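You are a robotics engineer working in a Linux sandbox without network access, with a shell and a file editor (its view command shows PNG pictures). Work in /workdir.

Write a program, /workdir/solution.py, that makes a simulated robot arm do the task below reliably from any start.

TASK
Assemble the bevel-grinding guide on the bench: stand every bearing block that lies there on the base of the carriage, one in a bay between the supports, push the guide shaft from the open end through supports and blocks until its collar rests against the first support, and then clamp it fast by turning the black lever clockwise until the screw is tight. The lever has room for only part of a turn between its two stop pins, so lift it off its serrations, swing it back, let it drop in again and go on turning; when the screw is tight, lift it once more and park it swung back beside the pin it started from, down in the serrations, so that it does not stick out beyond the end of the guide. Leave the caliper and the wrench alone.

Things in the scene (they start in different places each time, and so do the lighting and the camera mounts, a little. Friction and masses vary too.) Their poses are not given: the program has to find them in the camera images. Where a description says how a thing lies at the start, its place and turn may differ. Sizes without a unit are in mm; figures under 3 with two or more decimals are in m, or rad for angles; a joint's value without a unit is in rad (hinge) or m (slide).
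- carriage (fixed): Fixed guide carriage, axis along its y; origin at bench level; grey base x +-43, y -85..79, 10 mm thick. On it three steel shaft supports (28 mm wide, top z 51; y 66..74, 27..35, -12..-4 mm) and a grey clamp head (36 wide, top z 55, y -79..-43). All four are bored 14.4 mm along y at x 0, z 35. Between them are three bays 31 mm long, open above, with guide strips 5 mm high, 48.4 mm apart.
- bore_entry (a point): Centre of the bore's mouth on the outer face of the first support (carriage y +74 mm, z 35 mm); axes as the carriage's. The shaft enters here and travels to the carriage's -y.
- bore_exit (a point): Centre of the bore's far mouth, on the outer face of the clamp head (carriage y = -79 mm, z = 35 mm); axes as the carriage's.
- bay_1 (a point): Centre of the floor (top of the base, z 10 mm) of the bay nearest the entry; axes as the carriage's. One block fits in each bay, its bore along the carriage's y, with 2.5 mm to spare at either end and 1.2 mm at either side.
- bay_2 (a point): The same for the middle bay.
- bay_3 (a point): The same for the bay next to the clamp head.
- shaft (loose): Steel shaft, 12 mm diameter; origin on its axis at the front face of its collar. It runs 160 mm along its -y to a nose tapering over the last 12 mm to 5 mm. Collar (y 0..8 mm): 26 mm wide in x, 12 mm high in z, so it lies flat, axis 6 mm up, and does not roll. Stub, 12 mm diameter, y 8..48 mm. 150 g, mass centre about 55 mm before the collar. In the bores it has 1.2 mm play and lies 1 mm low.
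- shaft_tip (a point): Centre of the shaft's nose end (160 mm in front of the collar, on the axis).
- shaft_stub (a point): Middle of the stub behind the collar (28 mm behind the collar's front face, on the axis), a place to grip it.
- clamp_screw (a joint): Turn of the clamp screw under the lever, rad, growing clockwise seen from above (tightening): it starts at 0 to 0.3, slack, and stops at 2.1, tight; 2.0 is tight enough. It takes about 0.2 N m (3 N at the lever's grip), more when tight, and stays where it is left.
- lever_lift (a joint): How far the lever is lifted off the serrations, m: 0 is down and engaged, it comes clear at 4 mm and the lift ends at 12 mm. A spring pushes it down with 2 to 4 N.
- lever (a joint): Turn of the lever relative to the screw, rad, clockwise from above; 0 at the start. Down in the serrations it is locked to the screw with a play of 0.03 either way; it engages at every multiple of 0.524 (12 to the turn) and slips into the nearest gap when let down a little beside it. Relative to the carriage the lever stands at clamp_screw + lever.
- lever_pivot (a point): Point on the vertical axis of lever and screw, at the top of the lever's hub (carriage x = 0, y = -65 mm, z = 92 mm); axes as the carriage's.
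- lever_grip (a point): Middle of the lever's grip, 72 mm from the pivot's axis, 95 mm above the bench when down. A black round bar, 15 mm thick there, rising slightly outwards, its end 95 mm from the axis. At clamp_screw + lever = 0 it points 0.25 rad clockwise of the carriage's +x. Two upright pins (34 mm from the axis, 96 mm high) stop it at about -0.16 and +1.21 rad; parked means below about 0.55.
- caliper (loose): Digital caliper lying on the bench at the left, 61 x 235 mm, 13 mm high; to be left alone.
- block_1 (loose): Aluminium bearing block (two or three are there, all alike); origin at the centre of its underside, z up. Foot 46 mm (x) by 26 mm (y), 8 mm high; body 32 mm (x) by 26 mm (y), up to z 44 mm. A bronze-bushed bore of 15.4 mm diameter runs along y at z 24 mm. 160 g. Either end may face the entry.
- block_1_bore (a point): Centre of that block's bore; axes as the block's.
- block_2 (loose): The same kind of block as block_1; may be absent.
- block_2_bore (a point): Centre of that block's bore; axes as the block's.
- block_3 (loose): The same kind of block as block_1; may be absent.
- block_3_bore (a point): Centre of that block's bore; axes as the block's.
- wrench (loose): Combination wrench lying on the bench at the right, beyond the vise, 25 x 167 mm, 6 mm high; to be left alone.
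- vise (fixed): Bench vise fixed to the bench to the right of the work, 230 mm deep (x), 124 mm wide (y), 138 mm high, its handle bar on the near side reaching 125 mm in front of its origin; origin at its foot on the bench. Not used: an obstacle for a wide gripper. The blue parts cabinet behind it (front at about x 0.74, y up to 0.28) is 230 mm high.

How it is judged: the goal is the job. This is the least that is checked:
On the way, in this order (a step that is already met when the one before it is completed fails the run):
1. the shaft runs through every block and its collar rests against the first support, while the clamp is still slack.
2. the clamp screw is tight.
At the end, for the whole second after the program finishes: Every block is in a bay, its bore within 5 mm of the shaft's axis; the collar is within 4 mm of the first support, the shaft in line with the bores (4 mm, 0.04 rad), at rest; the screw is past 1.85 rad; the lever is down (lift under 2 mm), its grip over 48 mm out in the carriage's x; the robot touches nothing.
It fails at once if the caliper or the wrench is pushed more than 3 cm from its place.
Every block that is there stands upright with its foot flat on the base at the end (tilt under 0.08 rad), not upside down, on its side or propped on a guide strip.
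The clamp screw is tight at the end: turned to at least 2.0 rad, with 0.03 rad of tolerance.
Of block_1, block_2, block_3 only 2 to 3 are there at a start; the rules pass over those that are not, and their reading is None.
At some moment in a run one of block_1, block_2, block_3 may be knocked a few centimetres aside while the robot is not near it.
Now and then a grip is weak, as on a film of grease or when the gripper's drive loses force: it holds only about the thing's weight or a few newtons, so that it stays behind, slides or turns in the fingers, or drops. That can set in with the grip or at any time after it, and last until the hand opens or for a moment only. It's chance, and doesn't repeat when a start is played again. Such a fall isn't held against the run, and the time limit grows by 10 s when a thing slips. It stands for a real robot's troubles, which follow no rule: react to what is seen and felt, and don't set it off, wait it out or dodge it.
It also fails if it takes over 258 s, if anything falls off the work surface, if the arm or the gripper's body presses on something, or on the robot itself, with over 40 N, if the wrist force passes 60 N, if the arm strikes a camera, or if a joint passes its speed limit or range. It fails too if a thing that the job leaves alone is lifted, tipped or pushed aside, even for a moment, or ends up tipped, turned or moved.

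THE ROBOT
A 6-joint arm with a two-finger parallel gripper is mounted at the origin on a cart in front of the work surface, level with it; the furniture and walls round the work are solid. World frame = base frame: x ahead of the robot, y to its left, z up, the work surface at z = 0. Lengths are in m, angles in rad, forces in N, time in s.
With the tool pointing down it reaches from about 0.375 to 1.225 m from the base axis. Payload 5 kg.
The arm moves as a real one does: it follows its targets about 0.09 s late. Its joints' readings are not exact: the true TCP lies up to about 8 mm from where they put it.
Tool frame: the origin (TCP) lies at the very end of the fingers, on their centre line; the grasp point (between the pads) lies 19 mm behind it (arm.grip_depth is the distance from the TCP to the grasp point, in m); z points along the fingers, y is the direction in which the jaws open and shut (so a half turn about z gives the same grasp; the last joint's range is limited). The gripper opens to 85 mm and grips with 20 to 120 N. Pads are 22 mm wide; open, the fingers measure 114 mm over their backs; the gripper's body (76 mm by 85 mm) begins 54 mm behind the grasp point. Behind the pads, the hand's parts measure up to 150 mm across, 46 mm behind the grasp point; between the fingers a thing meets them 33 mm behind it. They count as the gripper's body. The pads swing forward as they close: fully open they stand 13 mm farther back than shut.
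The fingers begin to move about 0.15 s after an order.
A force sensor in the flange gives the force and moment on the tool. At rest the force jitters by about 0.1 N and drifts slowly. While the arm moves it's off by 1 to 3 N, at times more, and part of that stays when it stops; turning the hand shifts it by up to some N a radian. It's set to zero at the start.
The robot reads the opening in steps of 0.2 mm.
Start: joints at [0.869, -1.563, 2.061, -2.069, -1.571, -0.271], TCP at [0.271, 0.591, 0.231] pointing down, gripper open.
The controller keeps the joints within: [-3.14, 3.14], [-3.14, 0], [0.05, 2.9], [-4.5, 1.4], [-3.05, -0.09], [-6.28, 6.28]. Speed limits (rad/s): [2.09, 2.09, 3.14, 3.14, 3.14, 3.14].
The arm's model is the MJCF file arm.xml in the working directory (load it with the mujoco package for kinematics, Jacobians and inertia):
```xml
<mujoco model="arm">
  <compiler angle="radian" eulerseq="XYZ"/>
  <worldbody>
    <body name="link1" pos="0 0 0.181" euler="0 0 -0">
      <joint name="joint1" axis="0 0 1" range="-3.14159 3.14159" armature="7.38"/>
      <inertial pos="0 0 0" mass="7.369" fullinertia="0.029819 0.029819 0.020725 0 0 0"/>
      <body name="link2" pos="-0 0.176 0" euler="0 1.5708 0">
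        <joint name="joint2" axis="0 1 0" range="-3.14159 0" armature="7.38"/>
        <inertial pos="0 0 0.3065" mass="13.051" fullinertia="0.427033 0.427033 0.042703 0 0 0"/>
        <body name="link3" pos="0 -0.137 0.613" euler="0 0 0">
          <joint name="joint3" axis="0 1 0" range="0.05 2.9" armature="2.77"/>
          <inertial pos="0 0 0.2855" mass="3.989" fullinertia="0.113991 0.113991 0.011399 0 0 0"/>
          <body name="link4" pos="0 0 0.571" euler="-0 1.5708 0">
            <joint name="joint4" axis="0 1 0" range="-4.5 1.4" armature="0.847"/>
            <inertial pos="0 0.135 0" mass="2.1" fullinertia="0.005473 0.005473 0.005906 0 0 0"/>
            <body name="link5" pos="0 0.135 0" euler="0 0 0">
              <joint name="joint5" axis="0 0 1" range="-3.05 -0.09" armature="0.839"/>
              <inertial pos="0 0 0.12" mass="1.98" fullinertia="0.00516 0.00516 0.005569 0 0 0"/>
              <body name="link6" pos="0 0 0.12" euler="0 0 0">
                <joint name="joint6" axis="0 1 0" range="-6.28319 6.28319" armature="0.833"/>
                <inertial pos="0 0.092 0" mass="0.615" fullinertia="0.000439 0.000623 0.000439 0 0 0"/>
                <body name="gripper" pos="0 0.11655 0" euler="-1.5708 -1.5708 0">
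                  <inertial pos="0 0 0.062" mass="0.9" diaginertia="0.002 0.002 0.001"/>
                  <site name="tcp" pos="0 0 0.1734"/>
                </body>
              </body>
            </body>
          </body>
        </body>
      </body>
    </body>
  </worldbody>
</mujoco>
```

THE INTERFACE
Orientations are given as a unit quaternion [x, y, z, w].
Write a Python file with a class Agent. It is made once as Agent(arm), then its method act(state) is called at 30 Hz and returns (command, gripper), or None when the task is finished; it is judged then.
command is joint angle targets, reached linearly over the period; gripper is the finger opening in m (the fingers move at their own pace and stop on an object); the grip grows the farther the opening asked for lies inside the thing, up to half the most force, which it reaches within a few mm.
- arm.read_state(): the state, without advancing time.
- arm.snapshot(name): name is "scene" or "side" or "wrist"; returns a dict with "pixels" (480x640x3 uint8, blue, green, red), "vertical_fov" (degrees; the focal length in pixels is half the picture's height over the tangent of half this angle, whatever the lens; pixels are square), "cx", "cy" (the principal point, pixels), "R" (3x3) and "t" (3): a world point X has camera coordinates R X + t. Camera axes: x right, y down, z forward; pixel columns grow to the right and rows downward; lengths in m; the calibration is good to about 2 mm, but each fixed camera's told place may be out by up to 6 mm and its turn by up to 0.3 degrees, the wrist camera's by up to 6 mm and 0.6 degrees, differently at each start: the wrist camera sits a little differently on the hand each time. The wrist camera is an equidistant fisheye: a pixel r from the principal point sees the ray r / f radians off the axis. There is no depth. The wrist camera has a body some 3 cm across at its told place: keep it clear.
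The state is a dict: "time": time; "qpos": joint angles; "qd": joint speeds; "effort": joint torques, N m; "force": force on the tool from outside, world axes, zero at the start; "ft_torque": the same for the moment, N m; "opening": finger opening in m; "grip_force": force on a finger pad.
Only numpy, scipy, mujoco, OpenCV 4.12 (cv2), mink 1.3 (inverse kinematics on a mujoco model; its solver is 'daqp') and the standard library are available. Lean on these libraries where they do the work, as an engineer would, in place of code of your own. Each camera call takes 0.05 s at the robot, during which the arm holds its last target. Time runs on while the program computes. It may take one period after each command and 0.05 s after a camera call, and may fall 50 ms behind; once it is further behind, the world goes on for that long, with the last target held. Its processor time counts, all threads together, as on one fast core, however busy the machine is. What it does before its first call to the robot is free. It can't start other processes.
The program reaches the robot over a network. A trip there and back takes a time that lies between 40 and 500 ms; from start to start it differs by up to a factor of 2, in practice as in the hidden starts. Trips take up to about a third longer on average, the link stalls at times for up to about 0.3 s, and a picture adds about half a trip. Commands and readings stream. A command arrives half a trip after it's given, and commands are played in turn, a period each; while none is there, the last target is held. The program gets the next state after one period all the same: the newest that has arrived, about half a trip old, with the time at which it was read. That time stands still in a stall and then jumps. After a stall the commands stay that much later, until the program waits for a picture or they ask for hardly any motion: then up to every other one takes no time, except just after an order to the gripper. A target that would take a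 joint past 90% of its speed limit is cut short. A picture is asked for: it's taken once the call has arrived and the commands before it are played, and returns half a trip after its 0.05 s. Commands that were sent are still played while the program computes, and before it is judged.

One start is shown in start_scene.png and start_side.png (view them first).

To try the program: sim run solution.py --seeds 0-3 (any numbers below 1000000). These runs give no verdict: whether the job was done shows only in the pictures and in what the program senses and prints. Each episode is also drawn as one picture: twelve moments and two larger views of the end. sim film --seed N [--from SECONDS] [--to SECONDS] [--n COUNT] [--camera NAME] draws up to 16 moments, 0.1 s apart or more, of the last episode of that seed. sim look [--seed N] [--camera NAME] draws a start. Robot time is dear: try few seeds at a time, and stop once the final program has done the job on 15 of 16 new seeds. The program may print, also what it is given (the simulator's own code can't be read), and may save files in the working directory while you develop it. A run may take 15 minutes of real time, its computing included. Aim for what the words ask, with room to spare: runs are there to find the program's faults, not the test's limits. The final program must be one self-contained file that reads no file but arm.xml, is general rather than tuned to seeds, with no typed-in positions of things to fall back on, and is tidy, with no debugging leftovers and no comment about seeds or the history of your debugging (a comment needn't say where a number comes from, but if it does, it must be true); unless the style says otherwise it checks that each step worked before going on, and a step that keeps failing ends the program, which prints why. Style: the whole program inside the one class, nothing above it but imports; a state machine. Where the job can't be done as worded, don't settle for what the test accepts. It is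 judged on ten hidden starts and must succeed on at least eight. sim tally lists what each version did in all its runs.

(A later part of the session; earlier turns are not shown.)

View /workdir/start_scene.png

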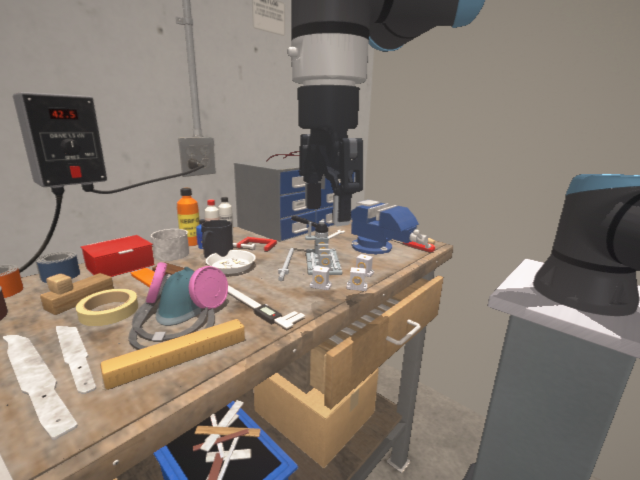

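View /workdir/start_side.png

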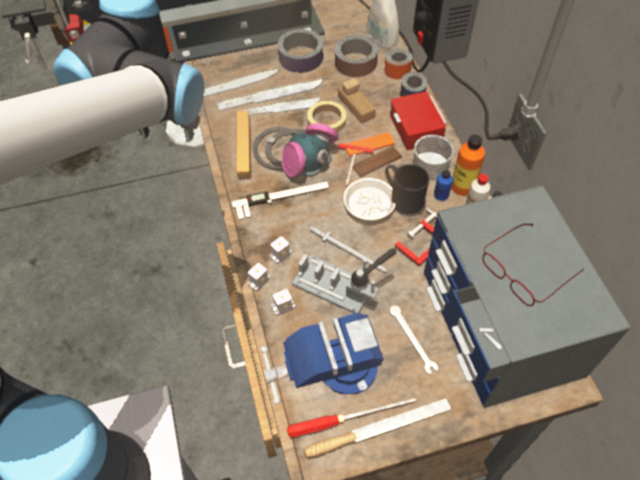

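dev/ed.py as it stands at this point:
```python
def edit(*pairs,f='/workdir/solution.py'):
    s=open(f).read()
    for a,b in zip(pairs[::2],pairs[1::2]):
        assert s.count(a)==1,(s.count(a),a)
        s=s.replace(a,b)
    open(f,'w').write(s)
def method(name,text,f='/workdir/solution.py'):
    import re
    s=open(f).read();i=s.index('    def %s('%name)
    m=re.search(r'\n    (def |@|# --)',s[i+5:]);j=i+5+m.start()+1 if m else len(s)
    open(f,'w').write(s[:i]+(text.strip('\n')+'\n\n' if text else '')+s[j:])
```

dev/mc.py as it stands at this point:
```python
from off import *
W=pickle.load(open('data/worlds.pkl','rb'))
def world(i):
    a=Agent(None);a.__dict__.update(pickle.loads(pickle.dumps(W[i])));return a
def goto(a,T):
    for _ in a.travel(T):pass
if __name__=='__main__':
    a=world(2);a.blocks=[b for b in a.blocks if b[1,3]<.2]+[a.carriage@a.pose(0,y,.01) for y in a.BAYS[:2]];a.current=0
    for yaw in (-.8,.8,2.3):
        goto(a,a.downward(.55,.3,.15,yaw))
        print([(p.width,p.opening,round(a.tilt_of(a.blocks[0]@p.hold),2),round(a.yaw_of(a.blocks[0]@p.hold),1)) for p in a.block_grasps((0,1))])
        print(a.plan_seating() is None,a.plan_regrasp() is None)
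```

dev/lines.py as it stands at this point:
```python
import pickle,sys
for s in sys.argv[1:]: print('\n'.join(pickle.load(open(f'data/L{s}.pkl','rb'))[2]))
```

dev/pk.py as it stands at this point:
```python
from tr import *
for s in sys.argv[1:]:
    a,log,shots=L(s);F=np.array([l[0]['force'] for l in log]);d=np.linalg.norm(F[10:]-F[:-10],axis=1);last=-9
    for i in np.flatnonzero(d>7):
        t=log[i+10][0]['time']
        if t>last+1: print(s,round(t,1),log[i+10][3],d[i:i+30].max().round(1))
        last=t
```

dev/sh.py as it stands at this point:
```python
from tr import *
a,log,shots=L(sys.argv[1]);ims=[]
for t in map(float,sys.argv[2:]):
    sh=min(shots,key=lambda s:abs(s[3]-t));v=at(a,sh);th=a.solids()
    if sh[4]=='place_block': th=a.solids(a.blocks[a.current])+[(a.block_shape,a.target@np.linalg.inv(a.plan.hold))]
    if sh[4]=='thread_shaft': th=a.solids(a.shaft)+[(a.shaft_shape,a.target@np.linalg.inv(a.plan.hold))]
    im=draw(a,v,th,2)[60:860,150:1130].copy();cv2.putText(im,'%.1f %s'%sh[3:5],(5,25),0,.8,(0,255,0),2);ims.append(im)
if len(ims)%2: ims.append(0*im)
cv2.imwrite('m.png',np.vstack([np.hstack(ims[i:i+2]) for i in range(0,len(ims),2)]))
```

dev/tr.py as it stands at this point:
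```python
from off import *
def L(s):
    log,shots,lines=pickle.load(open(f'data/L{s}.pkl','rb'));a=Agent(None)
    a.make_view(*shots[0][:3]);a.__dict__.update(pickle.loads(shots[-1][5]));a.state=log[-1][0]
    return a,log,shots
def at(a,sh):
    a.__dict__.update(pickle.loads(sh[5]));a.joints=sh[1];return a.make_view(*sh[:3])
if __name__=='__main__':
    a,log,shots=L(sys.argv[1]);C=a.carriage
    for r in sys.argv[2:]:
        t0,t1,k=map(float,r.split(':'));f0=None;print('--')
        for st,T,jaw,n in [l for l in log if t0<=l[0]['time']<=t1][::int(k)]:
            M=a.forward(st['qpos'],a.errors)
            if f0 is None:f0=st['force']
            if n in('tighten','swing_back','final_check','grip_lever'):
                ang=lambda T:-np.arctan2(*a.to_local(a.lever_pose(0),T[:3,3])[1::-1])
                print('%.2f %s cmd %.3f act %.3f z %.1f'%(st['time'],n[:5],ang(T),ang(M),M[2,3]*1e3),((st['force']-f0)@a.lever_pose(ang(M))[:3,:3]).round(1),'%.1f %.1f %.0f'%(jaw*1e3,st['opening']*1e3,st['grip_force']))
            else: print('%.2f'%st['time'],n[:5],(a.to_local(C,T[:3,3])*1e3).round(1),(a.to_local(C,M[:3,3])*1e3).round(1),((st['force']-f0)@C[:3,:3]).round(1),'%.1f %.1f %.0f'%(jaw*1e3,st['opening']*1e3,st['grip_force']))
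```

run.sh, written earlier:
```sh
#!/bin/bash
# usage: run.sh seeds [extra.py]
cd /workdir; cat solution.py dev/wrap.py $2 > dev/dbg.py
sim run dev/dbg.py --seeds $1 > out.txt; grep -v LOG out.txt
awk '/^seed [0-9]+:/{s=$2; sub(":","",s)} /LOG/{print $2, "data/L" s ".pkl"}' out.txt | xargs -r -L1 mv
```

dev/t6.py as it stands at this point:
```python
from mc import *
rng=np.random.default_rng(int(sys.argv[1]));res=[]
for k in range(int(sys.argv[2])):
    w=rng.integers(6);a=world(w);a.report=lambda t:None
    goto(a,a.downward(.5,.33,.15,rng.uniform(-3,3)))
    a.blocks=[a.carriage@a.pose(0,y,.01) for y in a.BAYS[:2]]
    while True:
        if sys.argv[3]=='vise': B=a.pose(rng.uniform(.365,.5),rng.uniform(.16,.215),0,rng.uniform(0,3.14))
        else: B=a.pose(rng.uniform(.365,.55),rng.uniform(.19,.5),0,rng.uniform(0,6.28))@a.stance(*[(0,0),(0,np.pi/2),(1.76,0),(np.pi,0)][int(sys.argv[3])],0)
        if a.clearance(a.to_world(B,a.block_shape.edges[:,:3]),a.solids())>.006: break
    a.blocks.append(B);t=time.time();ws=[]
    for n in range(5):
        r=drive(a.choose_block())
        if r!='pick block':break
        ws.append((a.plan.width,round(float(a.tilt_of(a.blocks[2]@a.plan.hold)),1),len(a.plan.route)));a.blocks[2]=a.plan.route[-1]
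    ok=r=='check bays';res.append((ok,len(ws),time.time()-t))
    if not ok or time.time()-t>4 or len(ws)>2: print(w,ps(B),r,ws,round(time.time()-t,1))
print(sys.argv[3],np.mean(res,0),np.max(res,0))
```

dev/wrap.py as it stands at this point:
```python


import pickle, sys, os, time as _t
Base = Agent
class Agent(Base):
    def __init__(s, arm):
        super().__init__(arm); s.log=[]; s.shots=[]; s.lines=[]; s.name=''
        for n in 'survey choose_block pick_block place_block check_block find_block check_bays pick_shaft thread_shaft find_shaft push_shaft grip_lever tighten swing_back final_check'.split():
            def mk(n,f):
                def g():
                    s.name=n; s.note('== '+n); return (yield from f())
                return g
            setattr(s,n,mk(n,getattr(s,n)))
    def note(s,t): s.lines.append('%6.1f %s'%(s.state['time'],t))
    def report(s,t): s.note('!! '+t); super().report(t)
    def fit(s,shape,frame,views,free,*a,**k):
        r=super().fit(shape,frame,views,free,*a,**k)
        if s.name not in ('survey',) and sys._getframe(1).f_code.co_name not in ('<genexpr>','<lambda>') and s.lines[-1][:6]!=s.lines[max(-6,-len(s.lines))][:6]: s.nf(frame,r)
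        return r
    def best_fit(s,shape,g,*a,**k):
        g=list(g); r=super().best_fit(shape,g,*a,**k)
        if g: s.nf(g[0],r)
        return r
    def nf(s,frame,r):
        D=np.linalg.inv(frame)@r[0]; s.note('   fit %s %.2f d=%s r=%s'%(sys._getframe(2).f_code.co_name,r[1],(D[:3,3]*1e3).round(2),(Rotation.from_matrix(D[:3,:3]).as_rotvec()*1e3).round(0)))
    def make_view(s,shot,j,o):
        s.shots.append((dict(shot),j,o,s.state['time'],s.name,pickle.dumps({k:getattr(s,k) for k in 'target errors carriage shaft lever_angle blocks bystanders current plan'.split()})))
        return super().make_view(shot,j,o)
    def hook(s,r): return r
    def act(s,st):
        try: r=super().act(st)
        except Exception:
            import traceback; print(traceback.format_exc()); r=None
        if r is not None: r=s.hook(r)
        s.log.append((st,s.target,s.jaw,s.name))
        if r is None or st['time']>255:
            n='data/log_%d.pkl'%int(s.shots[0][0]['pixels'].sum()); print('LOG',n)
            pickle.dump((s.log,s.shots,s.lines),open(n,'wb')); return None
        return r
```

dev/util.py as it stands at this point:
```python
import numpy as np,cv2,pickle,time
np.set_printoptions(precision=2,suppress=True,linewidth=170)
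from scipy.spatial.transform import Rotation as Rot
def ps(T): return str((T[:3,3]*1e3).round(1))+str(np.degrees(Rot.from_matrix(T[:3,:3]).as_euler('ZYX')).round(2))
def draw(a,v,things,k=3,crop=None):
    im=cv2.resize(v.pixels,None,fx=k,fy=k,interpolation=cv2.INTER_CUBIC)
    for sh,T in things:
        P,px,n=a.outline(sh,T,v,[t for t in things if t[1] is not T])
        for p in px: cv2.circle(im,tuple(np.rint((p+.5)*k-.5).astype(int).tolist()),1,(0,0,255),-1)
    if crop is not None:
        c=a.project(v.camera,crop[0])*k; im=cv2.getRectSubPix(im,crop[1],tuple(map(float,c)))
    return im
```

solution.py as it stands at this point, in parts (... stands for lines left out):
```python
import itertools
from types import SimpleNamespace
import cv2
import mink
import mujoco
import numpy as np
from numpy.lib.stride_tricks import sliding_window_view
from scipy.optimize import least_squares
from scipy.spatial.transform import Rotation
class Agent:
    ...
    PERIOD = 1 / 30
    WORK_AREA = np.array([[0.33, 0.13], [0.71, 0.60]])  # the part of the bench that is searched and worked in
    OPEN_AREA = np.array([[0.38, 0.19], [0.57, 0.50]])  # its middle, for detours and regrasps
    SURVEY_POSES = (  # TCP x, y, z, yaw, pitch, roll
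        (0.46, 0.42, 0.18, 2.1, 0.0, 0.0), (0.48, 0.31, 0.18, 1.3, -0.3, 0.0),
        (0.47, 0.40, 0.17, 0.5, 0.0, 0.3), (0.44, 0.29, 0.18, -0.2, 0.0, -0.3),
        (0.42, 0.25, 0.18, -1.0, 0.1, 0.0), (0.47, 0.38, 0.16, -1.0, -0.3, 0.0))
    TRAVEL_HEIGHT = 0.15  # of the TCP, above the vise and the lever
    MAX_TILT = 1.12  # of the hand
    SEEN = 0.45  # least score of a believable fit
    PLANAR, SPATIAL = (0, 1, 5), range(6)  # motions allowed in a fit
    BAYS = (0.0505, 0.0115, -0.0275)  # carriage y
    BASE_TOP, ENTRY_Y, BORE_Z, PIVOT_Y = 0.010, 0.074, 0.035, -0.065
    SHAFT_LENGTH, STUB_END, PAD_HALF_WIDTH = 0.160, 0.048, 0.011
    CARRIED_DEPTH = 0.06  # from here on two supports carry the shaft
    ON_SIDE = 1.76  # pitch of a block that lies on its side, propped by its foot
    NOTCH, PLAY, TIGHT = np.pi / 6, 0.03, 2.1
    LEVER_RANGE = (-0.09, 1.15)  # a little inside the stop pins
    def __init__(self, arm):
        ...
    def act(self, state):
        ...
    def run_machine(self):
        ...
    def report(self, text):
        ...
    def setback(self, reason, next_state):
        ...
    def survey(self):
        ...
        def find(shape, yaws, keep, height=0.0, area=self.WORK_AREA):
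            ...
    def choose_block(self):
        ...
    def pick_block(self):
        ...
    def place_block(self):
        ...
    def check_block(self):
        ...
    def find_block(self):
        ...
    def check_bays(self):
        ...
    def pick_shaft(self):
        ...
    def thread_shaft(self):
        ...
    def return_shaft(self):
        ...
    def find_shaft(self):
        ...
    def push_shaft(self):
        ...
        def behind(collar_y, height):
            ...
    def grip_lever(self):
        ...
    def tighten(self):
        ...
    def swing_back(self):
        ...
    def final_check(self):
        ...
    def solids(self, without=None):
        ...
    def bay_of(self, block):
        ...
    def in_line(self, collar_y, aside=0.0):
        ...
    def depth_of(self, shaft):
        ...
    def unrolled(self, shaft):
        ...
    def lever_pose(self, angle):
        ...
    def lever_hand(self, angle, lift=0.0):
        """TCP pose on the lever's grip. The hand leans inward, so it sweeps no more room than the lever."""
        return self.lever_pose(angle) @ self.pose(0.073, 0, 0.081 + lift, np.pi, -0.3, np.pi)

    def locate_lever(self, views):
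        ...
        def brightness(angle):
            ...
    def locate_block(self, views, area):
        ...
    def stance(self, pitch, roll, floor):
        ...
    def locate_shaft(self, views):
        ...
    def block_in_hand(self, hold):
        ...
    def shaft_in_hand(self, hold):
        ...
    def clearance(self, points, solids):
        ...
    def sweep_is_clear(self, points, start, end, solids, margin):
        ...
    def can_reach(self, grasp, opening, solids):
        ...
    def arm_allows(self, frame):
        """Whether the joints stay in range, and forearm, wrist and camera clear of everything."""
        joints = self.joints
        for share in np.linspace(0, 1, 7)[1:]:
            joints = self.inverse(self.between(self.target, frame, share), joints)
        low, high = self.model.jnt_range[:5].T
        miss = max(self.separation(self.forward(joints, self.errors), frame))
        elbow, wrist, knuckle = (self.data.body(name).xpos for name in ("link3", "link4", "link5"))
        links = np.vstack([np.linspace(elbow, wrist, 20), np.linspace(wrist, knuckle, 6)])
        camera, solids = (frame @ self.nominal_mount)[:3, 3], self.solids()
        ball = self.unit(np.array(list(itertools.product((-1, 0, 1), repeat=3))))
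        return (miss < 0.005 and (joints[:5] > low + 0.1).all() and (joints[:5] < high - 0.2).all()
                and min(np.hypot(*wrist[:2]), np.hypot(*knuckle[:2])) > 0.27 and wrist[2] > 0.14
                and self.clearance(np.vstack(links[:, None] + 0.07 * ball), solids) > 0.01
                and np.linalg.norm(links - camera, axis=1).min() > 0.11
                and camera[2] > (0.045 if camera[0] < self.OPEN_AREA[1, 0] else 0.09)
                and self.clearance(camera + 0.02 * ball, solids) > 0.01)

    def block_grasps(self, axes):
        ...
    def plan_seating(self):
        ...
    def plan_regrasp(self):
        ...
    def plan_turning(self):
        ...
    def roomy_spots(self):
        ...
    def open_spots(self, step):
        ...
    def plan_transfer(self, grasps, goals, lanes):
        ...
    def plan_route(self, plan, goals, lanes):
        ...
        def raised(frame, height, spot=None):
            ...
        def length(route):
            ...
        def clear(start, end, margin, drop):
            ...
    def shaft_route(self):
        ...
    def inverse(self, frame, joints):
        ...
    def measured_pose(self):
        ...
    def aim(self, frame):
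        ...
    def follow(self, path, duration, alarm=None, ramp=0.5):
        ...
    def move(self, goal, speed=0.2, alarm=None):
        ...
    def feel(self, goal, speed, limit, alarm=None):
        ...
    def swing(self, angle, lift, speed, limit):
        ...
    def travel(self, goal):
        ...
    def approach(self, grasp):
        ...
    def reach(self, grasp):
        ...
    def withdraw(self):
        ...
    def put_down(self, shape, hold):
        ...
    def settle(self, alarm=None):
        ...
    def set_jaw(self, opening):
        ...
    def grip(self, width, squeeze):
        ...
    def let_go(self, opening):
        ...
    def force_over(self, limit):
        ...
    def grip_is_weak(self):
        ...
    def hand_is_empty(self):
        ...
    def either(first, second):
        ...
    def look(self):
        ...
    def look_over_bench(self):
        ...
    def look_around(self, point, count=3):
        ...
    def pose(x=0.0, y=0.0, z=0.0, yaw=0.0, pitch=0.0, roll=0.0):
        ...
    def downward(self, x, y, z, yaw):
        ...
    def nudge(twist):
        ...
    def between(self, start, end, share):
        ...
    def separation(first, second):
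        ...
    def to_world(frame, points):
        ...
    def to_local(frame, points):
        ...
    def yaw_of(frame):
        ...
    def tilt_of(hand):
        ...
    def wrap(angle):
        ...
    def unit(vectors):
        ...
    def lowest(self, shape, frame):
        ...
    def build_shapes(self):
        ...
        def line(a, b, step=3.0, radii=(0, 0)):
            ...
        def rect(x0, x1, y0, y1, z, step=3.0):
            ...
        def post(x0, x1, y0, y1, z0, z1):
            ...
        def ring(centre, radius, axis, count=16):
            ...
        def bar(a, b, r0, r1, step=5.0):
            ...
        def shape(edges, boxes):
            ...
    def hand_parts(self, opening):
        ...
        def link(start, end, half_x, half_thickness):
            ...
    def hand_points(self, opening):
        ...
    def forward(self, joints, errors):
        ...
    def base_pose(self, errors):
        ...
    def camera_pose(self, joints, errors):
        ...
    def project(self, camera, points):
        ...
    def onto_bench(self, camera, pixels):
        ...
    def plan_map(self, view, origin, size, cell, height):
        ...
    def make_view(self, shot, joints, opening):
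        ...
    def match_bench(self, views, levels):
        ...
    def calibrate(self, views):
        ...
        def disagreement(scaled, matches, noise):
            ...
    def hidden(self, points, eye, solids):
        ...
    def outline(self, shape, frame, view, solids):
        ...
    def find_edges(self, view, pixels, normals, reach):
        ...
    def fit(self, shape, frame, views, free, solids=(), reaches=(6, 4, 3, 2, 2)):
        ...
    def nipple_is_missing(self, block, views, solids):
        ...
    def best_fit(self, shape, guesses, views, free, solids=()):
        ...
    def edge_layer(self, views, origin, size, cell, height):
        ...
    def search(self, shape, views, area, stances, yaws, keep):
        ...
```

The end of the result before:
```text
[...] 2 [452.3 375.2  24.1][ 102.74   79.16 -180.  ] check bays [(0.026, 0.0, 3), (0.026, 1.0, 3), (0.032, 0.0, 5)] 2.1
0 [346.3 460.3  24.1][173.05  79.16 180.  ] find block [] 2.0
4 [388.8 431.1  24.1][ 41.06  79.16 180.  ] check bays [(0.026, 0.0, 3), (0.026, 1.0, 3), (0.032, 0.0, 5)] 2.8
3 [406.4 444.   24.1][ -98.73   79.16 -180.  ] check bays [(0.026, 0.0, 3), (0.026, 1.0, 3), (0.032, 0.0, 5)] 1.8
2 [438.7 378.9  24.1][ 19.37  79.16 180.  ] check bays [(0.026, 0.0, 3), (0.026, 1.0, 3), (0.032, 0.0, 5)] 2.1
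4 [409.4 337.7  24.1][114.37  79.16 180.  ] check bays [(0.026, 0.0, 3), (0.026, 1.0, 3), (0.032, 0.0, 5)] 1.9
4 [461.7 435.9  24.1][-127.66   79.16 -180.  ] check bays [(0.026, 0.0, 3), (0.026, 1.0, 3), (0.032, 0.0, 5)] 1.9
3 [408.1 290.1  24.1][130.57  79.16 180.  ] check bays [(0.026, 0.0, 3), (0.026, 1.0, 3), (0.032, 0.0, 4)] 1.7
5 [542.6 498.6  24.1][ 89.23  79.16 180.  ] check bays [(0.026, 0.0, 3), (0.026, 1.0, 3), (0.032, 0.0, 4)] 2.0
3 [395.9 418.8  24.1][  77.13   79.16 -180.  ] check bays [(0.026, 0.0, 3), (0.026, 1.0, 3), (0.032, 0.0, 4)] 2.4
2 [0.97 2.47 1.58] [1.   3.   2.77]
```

```bash
cd /workdir/dev; python3 - <<'E'
from ed import *
edit("> 0.27 and wrist","> 0.22 and wrist","high - 0.2)","high - 0.13)")
E
cd ..; export OMP_NUM_THREADS=1; sed -i 's/B=a.pose(rng.uniform(.365,.5),rng.uniform(.16,.215)/B=a.pose(rng.uniform(.36,.46),rng.uniform(.15,.19)/' dev/t6.py; (for i in 1 2 3 4; do python3 dev/t6.py $i 60 vise > a$i & done; wait); cat a1 a2 a3 a4
```

```bash
cd /workdir; python3 - <<'E'
s=open('dev/wrap.py').read()
s=s.replace("        if r is None or st['time']>255:\n","""        if st['grip_force']<20 and len(s.log)>3 and s.log[-2][0]['grip_force']>25 and s.log[-12][2]==s.jaw and s.jaw<st['opening']+.001 and all(l[2]==s.jaw for l in s.log[-12:]): s.report('[dev] grip dip in '+s.name)
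        if r is None or st['time']>255:
""")
open('dev/wrap.py','w').write(s)
E
bash dev/run.sh 2,8,11,23
```

```text
5 [378.8 165.7   0. ][41.72  0.    0.  ] find block [] 1.9
2 [362.6 167.9   0. ][66.9  0.   0. ] find block [] 1.5
2 [372.8 158.9   0. ][101.12   0.     0.  ] find block [] 1.3
0 [363.4 157.5   0. ][121.38   0.     0.  ] find block [] 1.6
3 [364.6 157.    0. ][34.51  0.    0.  ] find block [] 1.9
0 [375.6 165.4   0. ][3.57 0.   0.  ] find block [] 1.7
5 [373.2 165.5   0. ][61.02  0.    0.  ] find block [] 1.7
2 [365.6 165.4   0. ][100.84   0.     0.  ] find block [] 1.5
3 [366.5 152.1   0. ][38.03  0.    0.  ] find block [] 2.3
5 [360.3 164.6   0. ][10.51  0.    0.  ] find block [] 1.5
0 [364.7 152.7   0. ][14.38  0.    0.  ] find block [] 1.9
vise [0.82 1.08 0.6 ] [1.   2.   2.29]
0 [364.9 165.6   0. ][65.85  0.    0.  ] find block [] 1.7
2 [375.3 165.6   0. ][102.34   0.     0.  ] find block [] 1.4
2 [376.9 164.3   0. ][15.84  0.    0.  ] find block [] 1.7
1 [365.9 161.6   0. ][58.15  0.    0.  ] find block [] 2.2
1 [378. 162.   0.][10.16  0.    0.  ] find block [] 1.7
0 [365.  170.9   0. ][46.31  0.    0.  ] find block [] 1.8
5 [370.6 168.5   0. ][42.59  0.    0.  ] find block [] 2.0
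0 [414.5 162.4   0. ][81.59  0.    0.  ] find block [] 1.3
5 [394.3 164.7   0. ][43.76  0.    0.  ] find block [] 2.6
4 [374.3 162.2   0. ][65.72  0.    0.  ] find block [] 1.6
0 [431.6 168.2   0. ][50.73  0.    0.  ] find block [] 0.9
vise [0.82 1.1  0.62] [1.   2.   2.61]
0 [371.4 165.6   0. ][92.97  0.    0.  ] find block [] 1.3
3 [372.7 161.9   0. ][88.67  0.    0.  ] find block [] 1.5
4 [360.1 163.6   0. ][138.36   0.     0.  ] find block [] 2.4
3 [411.2 163.5   0. ][78.15  0.    0.  ] find block [] 1.3
2 [399.9 163.2   0. ][83.04  0.    0.  ] find block [] 1.3
5 [372.3 159.7   0. ][108.78   0.     0.  ] find block [] 1.6
0 [389.4 164.8   0. ][47.74  0.    0.  ] find block [] 2.2
3 [431.4 165.9   0. ][61.4  0.   0. ] find block [] 0.8
vise [0.87 1.12 0.49] [1.   2.   2.36]
4 [392.  164.8   0. ][50.69  0.    0.  ] find block [] 2.1
5 [369.8 159.5   0. ][60.09  0.    0.  ] find block [] 2.5
3 [368.7 159.9   0. ][26.1  0.   0. ] find block [] 1.9
5 [370.5 170.    0. ][107.99   0.     0.  ] find block [] 1.5
vise [0.93 1.23 0.48] [1.   2.   2.52]
```

```text
seed 2: stopped at 83.47 s: the arm or the gripper's body pressed on something with over 40 N (gripper body on parts_cabinet_c13) (83.47 s, 3.37 s of it while the program computed)
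  peaks (forces smoothed over 0.04 s; joint_speed as a share of its limit): {'wrist_N': 37.27, 'joint_speed': 0.75}
  printed:
       8.9 s  found the carriage, the shaft and 3 blocks
      23.6 s  a block stands in bay 1
      36.8 s  a block stands in bay 2
      50.7 s  a block stands in bay 3
      80.4 s  the shaft is home
seed 8: ran (128.74 s, 2.6 s of it while the program computed)
  peaks (forces smoothed over 0.04 s; joint_speed as a share of its limit): {'wrist_N': 13.62, 'joint_speed': 0.82}
  printed:
       9.5 s  found the carriage, the shaft and 3 blocks
      22.2 s  a block stands in bay 3
      34.2 s  a block stands in bay 1
      46.5 s  a block is set aside for a new grasp
      60.2 s  a block stands in bay 2
      93.2 s  the shaft is home
     101.7 s  the lever is at the far pin
     113.2 s  the screw is tight with the lever at 1.11 rad
     122.2 s  the screw is tight with the lever at 0.06 rad
     127.3 s  done: the lever is parked at 0.01 rad, lift -2.6 mm
seed 11: stopped at 85.91 s: the arm or the gripper's body pressed on something with over 40 N (gripper body/arm wrist3 on parts_cabinet_c33) (85.91 s, 2.46 s of it while the program computed)
  peaks (forces smoothed over 0.04 s; joint_speed as a share of its limit): {'wrist_N': 31.62, 'joint_speed': 0.61}
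  printed:
       9.2 s  found the carriage, the shaft and 3 blocks
      21.8 s  a block stands in bay 2
      33.5 s  a block stands in bay 1
      35.1 s  the block is not where it was
      38.2 s  found the block again, tilted 0.01 rad
      49.4 s  a block stands in bay 3
      79.2 s  the shaft is home
seed 23: ran (110.93 s, 2.47 s of it while the program computed)
  peaks (forces smoothed over 0.04 s; joint_speed as a share of its limit): {'wrist_N': 11.41, 'joint_speed': 0.74}
  printed:
       9.1 s  found the carriage, the shaft and 2 blocks
      22.1 s  a block stands in bay 2
      33.6 s  a block is set aside for a new grasp
      45.1 s  a block stands in bay 1
      76.8 s  the shaft is home
      84.9 s  the lever is at the far pin
      96.1 s  the screw is tight with the lever at 1.12 rad
     104.5 s  the screw is tight with the lever at 0.06 rad
     109.5 s  done: the lever is parked at 0.01 rad, lift -2.5 mm
seed 2 drawn, picture: /workdir/pics/film_19_2.png
seed 8 drawn, picture: /workdir/pics/film_19_8.png
seed 11 drawn, picture: /workdir/pics/film_19_11.png
seed 23 drawn, picture: /workdir/pics/film_19_23.png
4 run
```

```bash
cd /workdir/dev; python3 - <<'E'
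from ed import *
edit("np.pi, -0.3, np.pi)","np.pi, 0.3, np.pi)")
E
cd ..; cat > dev/t8.py <<'E'
from mc import *
a=world(2)
for C in (a.carriage,a.pose(.575,.27,0,.6),a.pose(.565,.28,0,1.15)):
    a.carriage=C;r=[]
    for ang in np.arange(-.1,1.2,.25):
        for op,l in((.032,.07),(.015,0)):
            P=a.to_world(a.lever_hand(ang,l),a.hand_points(op));r.append((P[:,0].max(),a.clearance(P,[(a.carriage_shape,C)]+a.bystanders[1:]),a.to_world(a.lever_pose(ang),np.array([.095,0,0]))[0]))
    print(np.max(r,0)*1e3,np.min(r,0)*1e3,[bool(a.arm_allows(a.lever_hand(x))) for x in (0,.6,1.15)])
E
python3 dev/t8.py; python3 dev/lines.py 8 23| grep -v '=='; python3 dev/pk.py 8 23; python3 dev/sh.py 8 42 46.5 126.3 127.3
```

View /workdir/m.png

```text
[702.57  20.   699.66] [697.43  17.74 681.95] [True, True, True]
[709.18  20.   706.58] [701.45  17.74 677.89] [True, True, True]
[721.7   20.   719.33] [709.44  17.74 675.66] [True, True, True]
   9.5    fit locate_lever 0.88 d=[0. 0. 0.] r=[ 0.  0. -5.]
   9.5 !! found the carriage, the shaft and 3 blocks
  12.8    fit pick_block 0.68 d=[-0.08 -0.17  0.  ] r=[0. 0. 5.]
  17.4    fit block_in_hand 0.64 d=[ 0.   -0.35 -0.18] r=[ 0. -0. -0.]
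  22.2    fit check_block 0.63 d=[-0.11 -0.21  0.  ] r=[0. 0. 7.]
  22.2 !! a block stands in bay 3
  24.3    fit pick_block 0.67 d=[0.07 0.12 0.  ] r=[0. 0. 2.]
  29.4    fit block_in_hand 0.63 d=[ 0.  -0.  -0.5] r=[ 1. -0.  0.]
  34.2    fit check_block 0.62 d=[-0.13  0.08  0.  ] r=[ 0.  0. -4.]
  34.2 !! a block stands in bay 1
  36.2    fit pick_block 0.78 d=[-0.    0.03  0.  ] r=[0. 0. 7.]
  41.2    fit block_in_hand 0.75 d=[ 0.19 -0.   -0.69] r=[ 0. -6.  0.]
  46.5    fit check_block 0.76 d=[-0.05  0.07  0.  ] r=[0. 0. 3.]
  46.5 !! a block is set aside for a new grasp
  50.7    fit pick_block 0.68 d=[0.12 0.12 0.  ] r=[0. 0. 4.]
  55.3    fit block_in_hand 0.62 d=[-0.    0.43 -0.28] r=[1. 0. 0.]
  60.2    fit check_block 0.66 d=[0.04 0.11 0.  ] r=[0. 0. 2.]
  60.2 !! a block stands in bay 2
  62.6    fit check_bays 0.72 d=[ 1.53  2.74 -0.23] r=[ 4. -6. -4.]
  62.6    fit check_bays 0.73 d=[-0.03  1.49  0.05] r=[30.  3.  8.]
  62.6    fit check_bays 0.71 d=[ 0.06 -0.68  0.16] r=[-13.  -2.  -3.]
  66.0    fit pick_shaft 0.66 d=[0.15 0.03 0.  ] r=[ 0.  0. -1.]
  70.0    fit shaft_in_hand 0.55 d=[-0.64 -0.    0.  ] r=[-0.  0.  5.]
  80.9    fit locate_shaft 0.64 d=[-0.33  0.07 -3.67] r=[-52. -76.   4.]
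  80.9    fit locate_shaft 0.57 d=[-0.  0. -0.] r=[ 0. -0.  0.]
  93.2    fit locate_shaft 0.62 d=[ 0.21 -0.14 -1.91] r=[  15. -212.    5.]
  93.2    fit locate_shaft 0.59 d=[-0.  0.  0.] r=[-0.  0.  0.]
  93.2 !! the shaft is home
  95.6    fit locate_lever 0.82 d=[ 0. -0.  0.] r=[ 0.  0. 16.]
 101.7 !! the lever is at the far pin
 113.2 !! the screw is tight with the lever at 1.11 rad
 122.2 !! the screw is tight with the lever at 0.06 rad
 127.3    fit locate_lever 0.79 d=[0. 0. 0.] r=[ 0.  0. 14.]
 127.3    fit final_check 0.80 d=[-0.   -0.   -2.57] r=[0. 0. 7.]
 127.3 !! done: the lever is parked at 0.01 rad, lift -2.6 mm
   9.1    fit locate_lever 0.88 d=[0. 0. 0.] r=[  0.   0. -21.]
   9.1 !! found the carriage, the shaft and 2 blocks
  12.8    fit pick_block 0.68 d=[ 0.03 -0.04  0.  ] r=[ 0.  0. -1.]
  17.5    fit block_in_hand 0.61 d=[ 0.    0.31 -0.66] r=[ 2. -0. -0.]
  22.1    fit check_block 0.65 d=[-0.17 -0.01  0.  ] r=[0. 0. 0.]
  22.1 !! a block stands in bay 2
  23.8    fit pick_block 0.78 d=[ 0.24 -0.12  0.  ] r=[0. 0. 0.]
  28.5    fit block_in_hand 0.76 d=[0.08 0.   0.02] r=[ 0. -6.  0.]
  33.6    fit check_block 0.77 d=[-0.02  0.04  0.  ] r=[0. 0. 5.]
  33.6 !! a block is set aside for a new grasp
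  35.3    fit pick_block 0.70 d=[0.23 0.07 0.  ] r=[0. 0. 0.]
  40.3    fit block_in_hand 0.62 d=[-0.    0.39 -0.11] r=[ 2.  0. -0.]
  45.1    fit check_block 0.63 d=[-0.01  0.24  0.  ] r=[ 0.  0. -2.]
  45.1 !! a block stands in bay 1
  47.5    fit check_bays 0.74 d=[ 0.18 -0.05  0.36] r=[-5. -5.  5.]
  47.5    fit check_bays 0.80 d=[0.23 1.09 0.24] r=[31. -6.  1.]
  50.6    fit pick_shaft 0.76 d=[ 0.04 -0.07  0.  ] r=[0. 0. 0.]
  54.5    fit shaft_in_hand 0.74 d=[-0.2  0.   0. ] r=[-0.  0.  2.]
  64.9    fit locate_shaft 0.68 d=[-0.07  0.49 -4.05] r=[-40.  61.  -0.]
  64.9    fit locate_shaft 0.60 d=[ 0. -0.  0.] r=[ 0. -0. -0.]
  76.8    fit locate_shaft 0.61 d=[ 0.39 -0.02 -1.03] r=[  -5. -285.   -5.]
  76.8    fit locate_shaft 0.52 d=[-0.  0.  0.] r=[-0. -0.  0.]
  76.8 !! the shaft is home
  79.3    fit locate_lever 0.83 d=[0. 0. 0.] r=[ 0.  0. -2.]
  84.9 !! the lever is at the far pin
  96.1 !! the screw is tight with the lever at 1.12 rad
 104.5 !! the screw is tight with the lever at 0.06 rad
 109.5    fit locate_lever 0.78 d=[0. 0. 0.] r=[ 0.  0. 14.]
 109.5    fit final_check 0.79 d=[-0.   -0.   -2.46] r=[0. 0. 7.]
 109.5 !! done: the lever is parked at 0.01 rad, lift -2.5 mm
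8 2.9 survey 8.3
8 16.2 place_block 8.1
8 20.5 place_block 9.4
8 27.3 pick_block 19.8
8 32.4 place_block 11.1
8 39.8 place_block 7.3
8 44.2 place_block 9.6
8 54.0 place_block 7.9
8 58.4 place_block 9.9
8 69.0 pick_shaft 13.1
8 89.8 push_shaft 9.0
8 94.5 grip_lever 7.2
8 113.5 tighten 9.1
8 122.5 tighten 7.1
23 16.0 place_block 8.5
23 20.4 place_block 10.9
23 27.2 place_block 7.4
23 31.4 place_block 9.3
23 38.0 pick_block 38.6
23 43.4 place_block 9.2
23 53.9 thread_shaft 7.6
23 73.5 push_shaft 8.8
23 78.0 grip_lever 7.8
23 96.4 tighten 9.2
Traceback (most recent call last):
  File "/workdir/dev/sh.py", line 7, in <module>
    im=draw(a,v,th,2)[60:860,150:1130].copy();cv2.putText(im,'%.1f %s'%sh[3:5],(5,25),0,.8,(0,255,0),2);ims.append(im)
       ~~~~^^^^^^^^^^
  File "/workdir/dev/util.py", line 8, in draw
    P,px,n=a.outline(sh,T,v,[t for t in things if t[1] is not T])
           ~~~~~~~~~^^^^^^^^^^^^^^^^^^^^^^^^^^^^^^^^^^^^^^^^^^^^^
  File "/workdir/solution.py", line 1153, in outline
    seen = cv2.remap(view.free, np.float32(pixels[None]), None, cv2.INTER_NEAREST)[0] > 0
           ~~~~~~~~~^^^^^^^^^^^^^^^^^^^^^^^^^^^^^^^^^^^^^^^^^^^^^^^^^^^^^^^^^^^^^^
cv2.error: OpenCV(4.12.0) /io/opencv/modules/imgproc/src/imgwarp.cpp:1703: error: (-215:Assertion failed) !_map1.empty() in function 'remap'
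```

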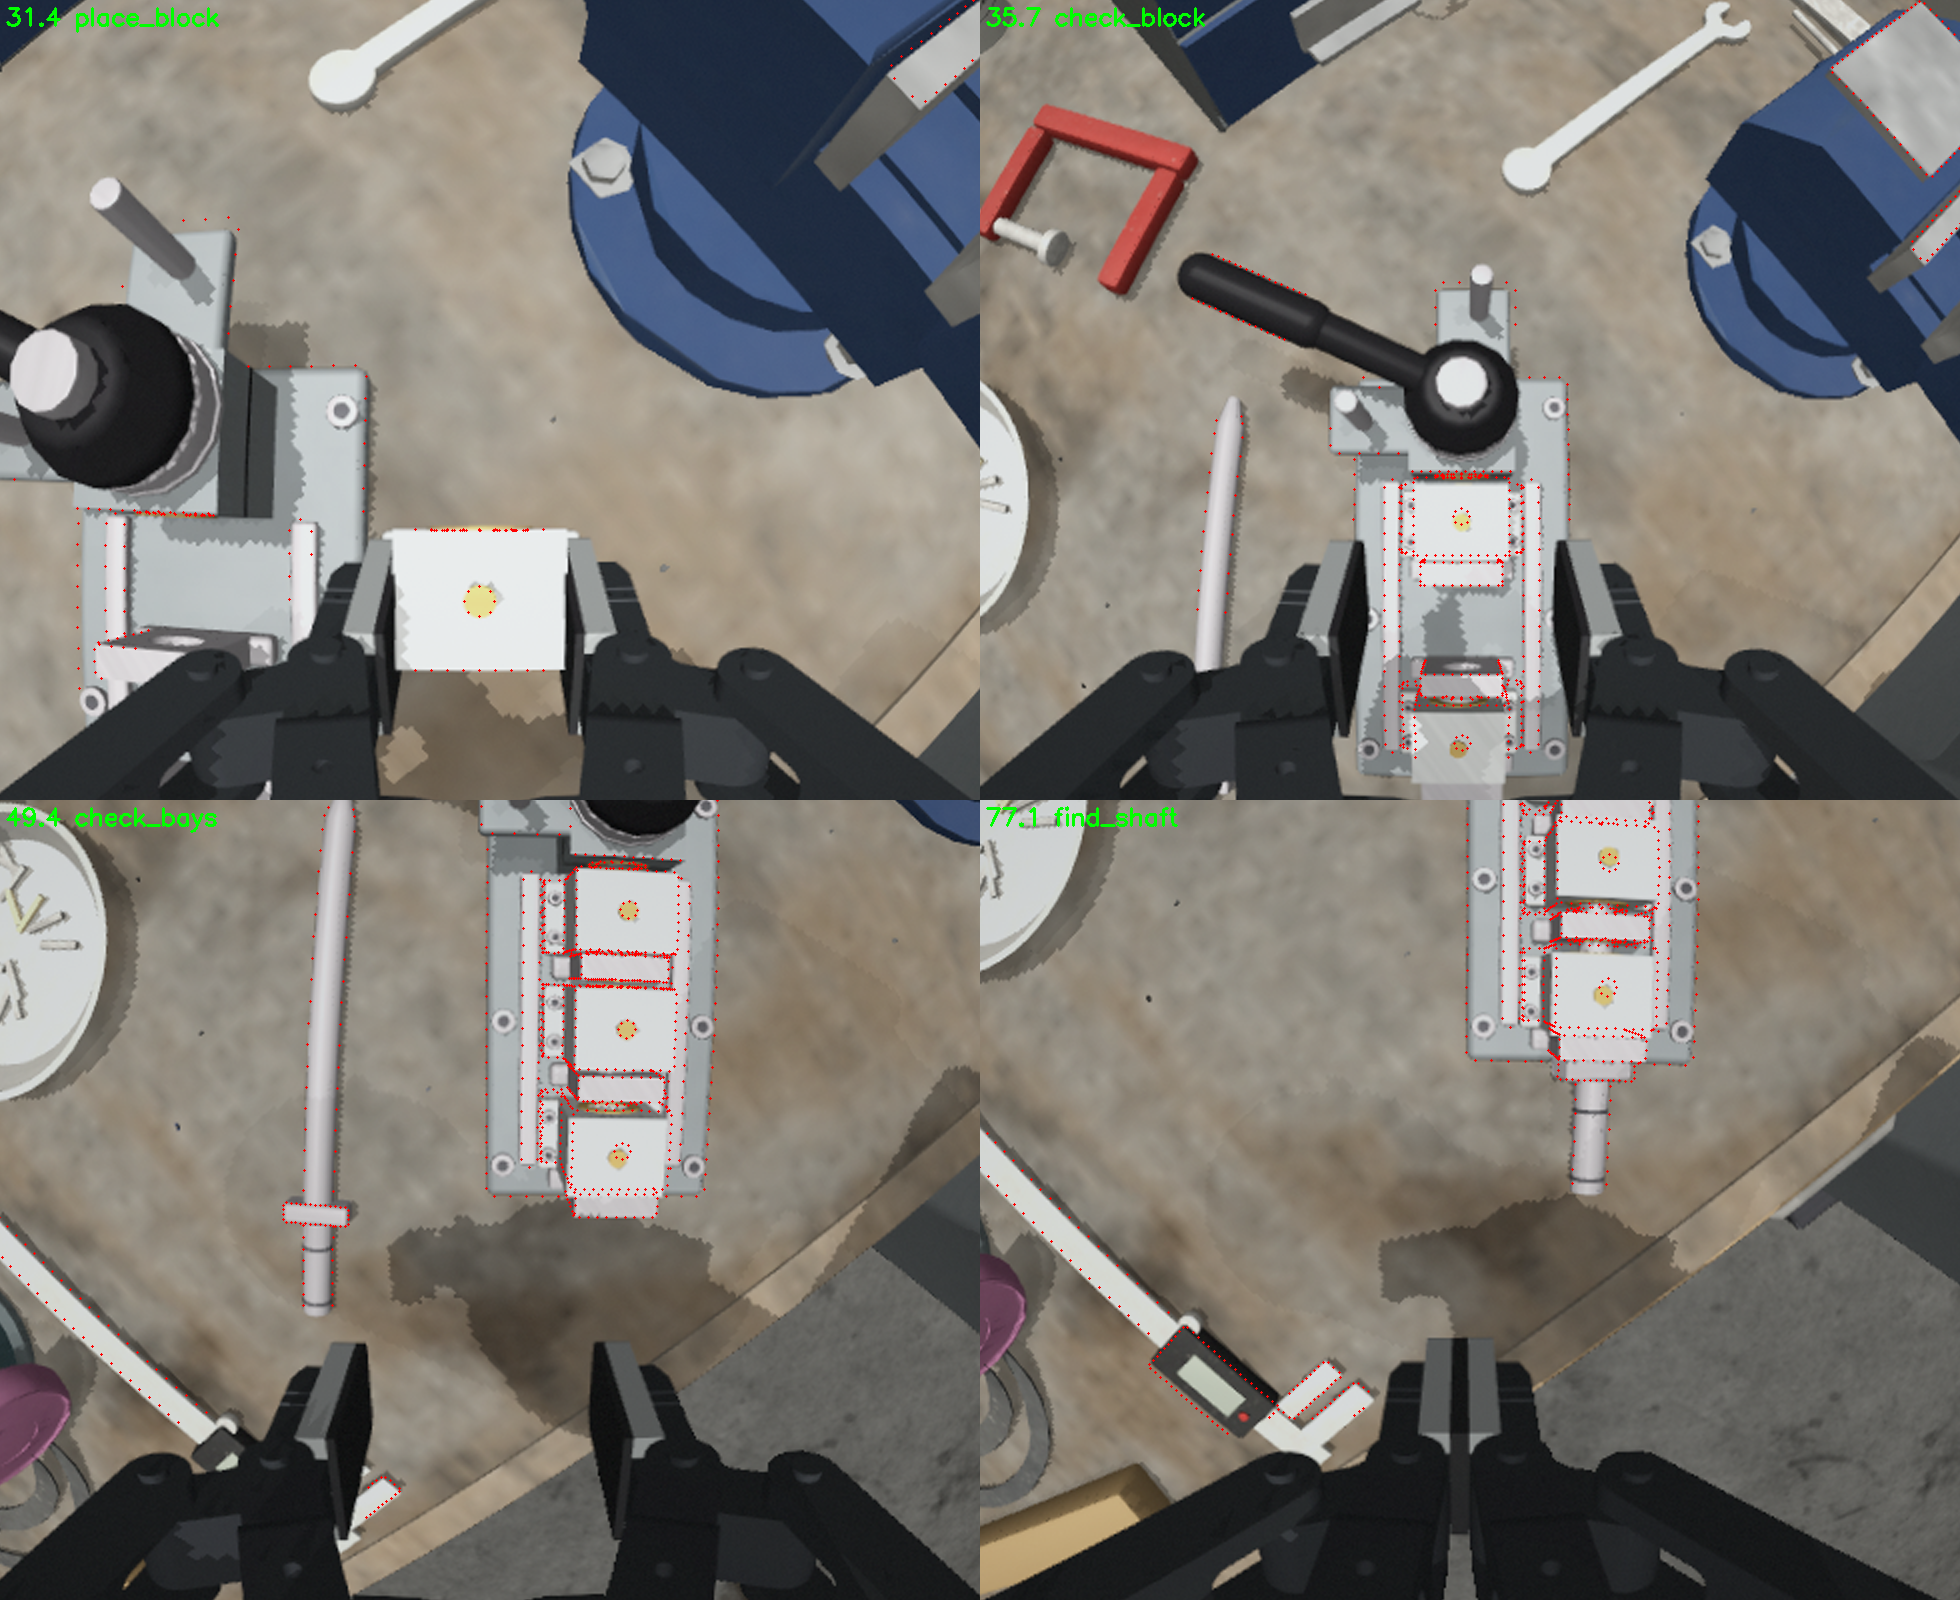

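```bash
cd /workdir; wc -l solution.py; grep -c "    def " solution.py; grep "^    def " solution.py | sort | uniq -d; sed -i 's/    for sh,T in things:/    for sh,T in [t for t in things if len(t[0].edges)]:/' dev/util.py; cat > dev/t8.py <<'E'
from mc import *
from tr import L,at
for s in (6,8,23):
    a,log,shots=L(s);at(a,shots[6]);print([ps(b) for b in a.blocks],ps(a.carriage))
for w,x,y,yaw in [(3,411.2,163.5,78.15),(0,431.6,168.2,50.7),(0,375.6,165.4,3.57),(5,370.5,170,108),(0,365,170.9,46.3),(5,394.3,164.7,43.8)]:
    a=world(w);goto(a,a.downward(.5,.33,.15,0));a.blocks=[a.carriage@a.pose(0,y,.01) for y in a.BAYS[:2]]+[a.pose(x/1e3,y/1e3,0,np.radians(yaw))];a.current=2
    f=lambda:[(p.width,round(p.opening,3),round(float(a.tilt_of(a.blocks[2]@p.hold)),2),round(float(a.yaw_of(a.blocks[2]@p.hold)),1)) for p in a.block_grasps((0,1))]
    print(x,y,yaw,f());a.arm_allows=lambda T:True;print('    no arm:',f())
E
python3 dev/t8.py
```

```text
1277 solution.py
116
['[429.7 180.4   0. ][139.17   0.     0.  ]', '[394.2 383.6   0. ][14.72  0.    0.  ]', '[379.9 278.5   0. ][51.09  0.    0.  ]'] [505.6 301.5   0. ][50.43  0.    0.  ]
['[449.9 227.2   0. ][86.65  0.    0.  ]', '[381.4 457.6   0. ][87.26  0.    0.  ]', '[383.1 180.5   0. ][76.35  0.    0.  ]'] [481.2 327.1   0. ][58.69  0.    0.  ]
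['[369.3 230.4   0. ][92.06  0.    0.  ]', '[431.5 175.5   0. ][95.82  0.    0.  ]'] [447.9 327.6   0. ][45.35  0.    0.  ]
411.2 163.5 78.15 [(0.026, 0.04, 0.47, -1.8), (0.026, 0.04, 0.63, -1.8), (0.026, 0.04, 0.47, 1.4), (0.026, 0.04, 0.31, -1.8), (0.026, 0.04, 0.47, -1.8), (0.026, 0.04, 0.63, 1.4), (0.026, 0.04, 0.31, 1.4), (0.026, 0.04, 0.63, -1.8), (0.026, 0.04, 0.79, 1.4), (0.026, 0.04, 0.47, 1.4), (0.026, 0.04, 0.63, 1.4), (0.026, 0.04, 0.79, 1.4)]
    no arm: [(0.026, 0.04, 0.47, -1.8), (0.026, 0.04, 0.63, -1.8), (0.026, 0.04, 0.79, -1.8), (0.026, 0.04, 0.47, 1.4), (0.026, 0.04, 0.31, -1.8), (0.026, 0.04, 0.94, -1.8), (0.026, 0.04, 0.47, -1.8), (0.026, 0.04, 0.63, 1.4), (0.026, 0.04, 0.31, 1.4), (0.026, 0.04, 1.1, -1.8), (0.026, 0.04, 0.63, -1.8), (0.026, 0.04, 0.79, 1.4), (0.026, 0.04, 0.79, -1.8), (0.026, 0.04, 0.47, 1.4), (0.026, 0.04, 0.94, -1.8), (0.026, 0.04, 0.63, 1.4), (0.026, 0.04, 1.1, -1.8), (0.026, 0.04, 0.79, 1.4)]
431.6 168.2 50.7 []
    no arm: [(0.032, 0.039, 1.1, -0.7), (0.032, 0.046, 1.1, -0.7)]
375.6 165.4 3.57 [(0.032, 0.046, 0.47, -1.5), (0.032, 0.046, 0.63, -1.5), (0.032, 0.046, 0.47, 1.6), (0.032, 0.046, 0.47, -1.5), (0.032, 0.046, 0.63, 1.6), (0.032, 0.046, 0.63, -1.5), (0.032, 0.046, 0.79, 1.6), (0.032, 0.046, 0.47, 1.6), (0.032, 0.046, 0.63, 1.6), (0.032, 0.046, 0.79, 1.6), (0.032, 0.046, 0.94, 1.6)]
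    no arm: [(0.032, 0.046, 0.47, -1.5), (0.032, 0.046, 0.63, -1.5), (0.032, 0.046, 0.79, -1.5), (0.032, 0.046, 0.47, 1.6), (0.032, 0.046, 0.94, -1.5), (0.032, 0.046, 0.47, -1.5), (0.032, 0.046, 0.63, 1.6), (0.032, 0.046, 1.1, -1.5), (0.032, 0.046, 0.63, -1.5), (0.032, 0.046, 0.79, -1.5), (0.032, 0.046, 0.79, 1.6), (0.032, 0.046, 0.47, 1.6), (0.032, 0.046, 0.94, -1.5), (0.032, 0.046, 0.94, 1.6), (0.032, 0.046, 0.63, 1.6), (0.032, 0.046, 1.1, -1.5), (0.032, 0.046, 0.79, 1.6), (0.032, 0.046, 0.94, 1.6)]
370.5 170 108 [(0.026, 0.04, 0.47, -1.3), (0.026, 0.04, 0.63, -1.3), (0.026, 0.04, 0.47, 1.9), (0.026, 0.04, 0.47, -1.3), (0.026, 0.04, 0.63, 1.9), (0.026, 0.04, 0.63, -1.3), (0.026, 0.04, 0.79, 1.9), (0.026, 0.04, 0.47, 1.9), (0.026, 0.04, 0.63, 1.9), (0.026, 0.04, 0.79, 1.9), (0.026, 0.04, 0.94, 1.9)]
    no arm: [(0.026, 0.04, 0.47, -1.3), (0.026, 0.04, 0.63, -1.3), (0.026, 0.04, 0.79, -1.3), (0.026, 0.04, 0.47, 1.9), (0.026, 0.04, 0.94, -1.3), (0.026, 0.04, 0.47, -1.3), (0.026, 0.04, 0.63, 1.9), (0.026, 0.04, 1.1, -1.3), (0.026, 0.04, 0.63, -1.3), (0.026, 0.04, 0.79, -1.3), (0.026, 0.04, 0.79, 1.9), (0.026, 0.04, 0.47, 1.9), (0.026, 0.04, 0.94, -1.3), (0.026, 0.04, 0.94, 1.9), (0.026, 0.04, 0.63, 1.9), (0.026, 0.04, 1.1, -1.3), (0.026, 0.04, 0.79, 1.9), (0.026, 0.04, 0.94, 1.9)]
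365 170.9 46.3 [(0.032, 0.046, 0.63, -0.8), (0.026, 0.04, 0.63, -2.3), (0.032, 0.046, 0.79, -0.8), (0.026, 0.04, 0.79, -2.3), (0.032, 0.046, 0.94, -0.8), (0.026, 0.04, 0.94, -2.3), (0.026, 0.04, 0.47, -2.3), (0.026, 0.04, 0.63, 0.8), (0.032, 0.046, 0.63, 2.4), (0.032, 0.046, 0.63, -0.8), (0.026, 0.04, 0.63, -2.3), (0.032, 0.046, 0.79, -0.8), (0.026, 0.04, 0.47, 0.8), (0.026, 0.04, 0.79, -2.3), (0.032, 0.046, 0.79, 2.4), (0.032, 0.046, 0.94, -0.8), (0.026, 0.04, 0.94, -2.3), (0.026, 0.04, 0.63, 0.8), (0.032, 0.046, 0.63, 2.4), (0.032, 0.046, 0.79, 2.4)]
    no arm: [(0.032, 0.046, 0.63, -0.8), (0.026, 0.04, 0.63, -2.3), (0.032, 0.046, 0.79, -0.8), (0.026, 0.04, 0.79, -2.3), (0.032, 0.046, 0.94, -0.8), (0.026, 0.04, 0.94, -2.3), (0.026, 0.04, 0.47, -2.3), (0.026, 0.04, 0.63, 0.8), (0.032, 0.046, 1.1, -0.8), (0.032, 0.046, 0.63, 2.4), (0.032, 0.046, 0.63, -0.8), (0.026, 0.04, 0.63, -2.3), (0.032, 0.046, 0.79, -0.8), (0.026, 0.04, 0.47, 0.8), (0.026, 0.04, 0.79, -2.3), (0.032, 0.046, 0.79, 2.4), (0.032, 0.046, 0.94, -0.8), (0.026, 0.04, 0.94, -2.3), (0.026, 0.04, 0.63, 0.8), (0.032, 0.046, 0.94, 2.4), (0.032, 0.046, 1.1, -0.8), (0.032, 0.046, 0.63, 2.4), (0.032, 0.046, 0.79, 2.4), (0.032, 0.046, 0.94, 2.4)]
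394.3 164.7 43.8 [(0.026, 0.033, 0.79, -2.4), (0.032, 0.046, 0.94, -0.8), (0.026, 0.04, 0.94, -2.4)]
    no arm: [(0.032, 0.046, 1.1, -0.8), (0.026, 0.033, 0.79, -2.4), (0.032, 0.046, 0.94, -0.8), (0.026, 0.04, 0.94, -2.4), (0.032, 0.046, 1.1, -0.8), (0.032, 0.046, 0.94, 2.3)]
```

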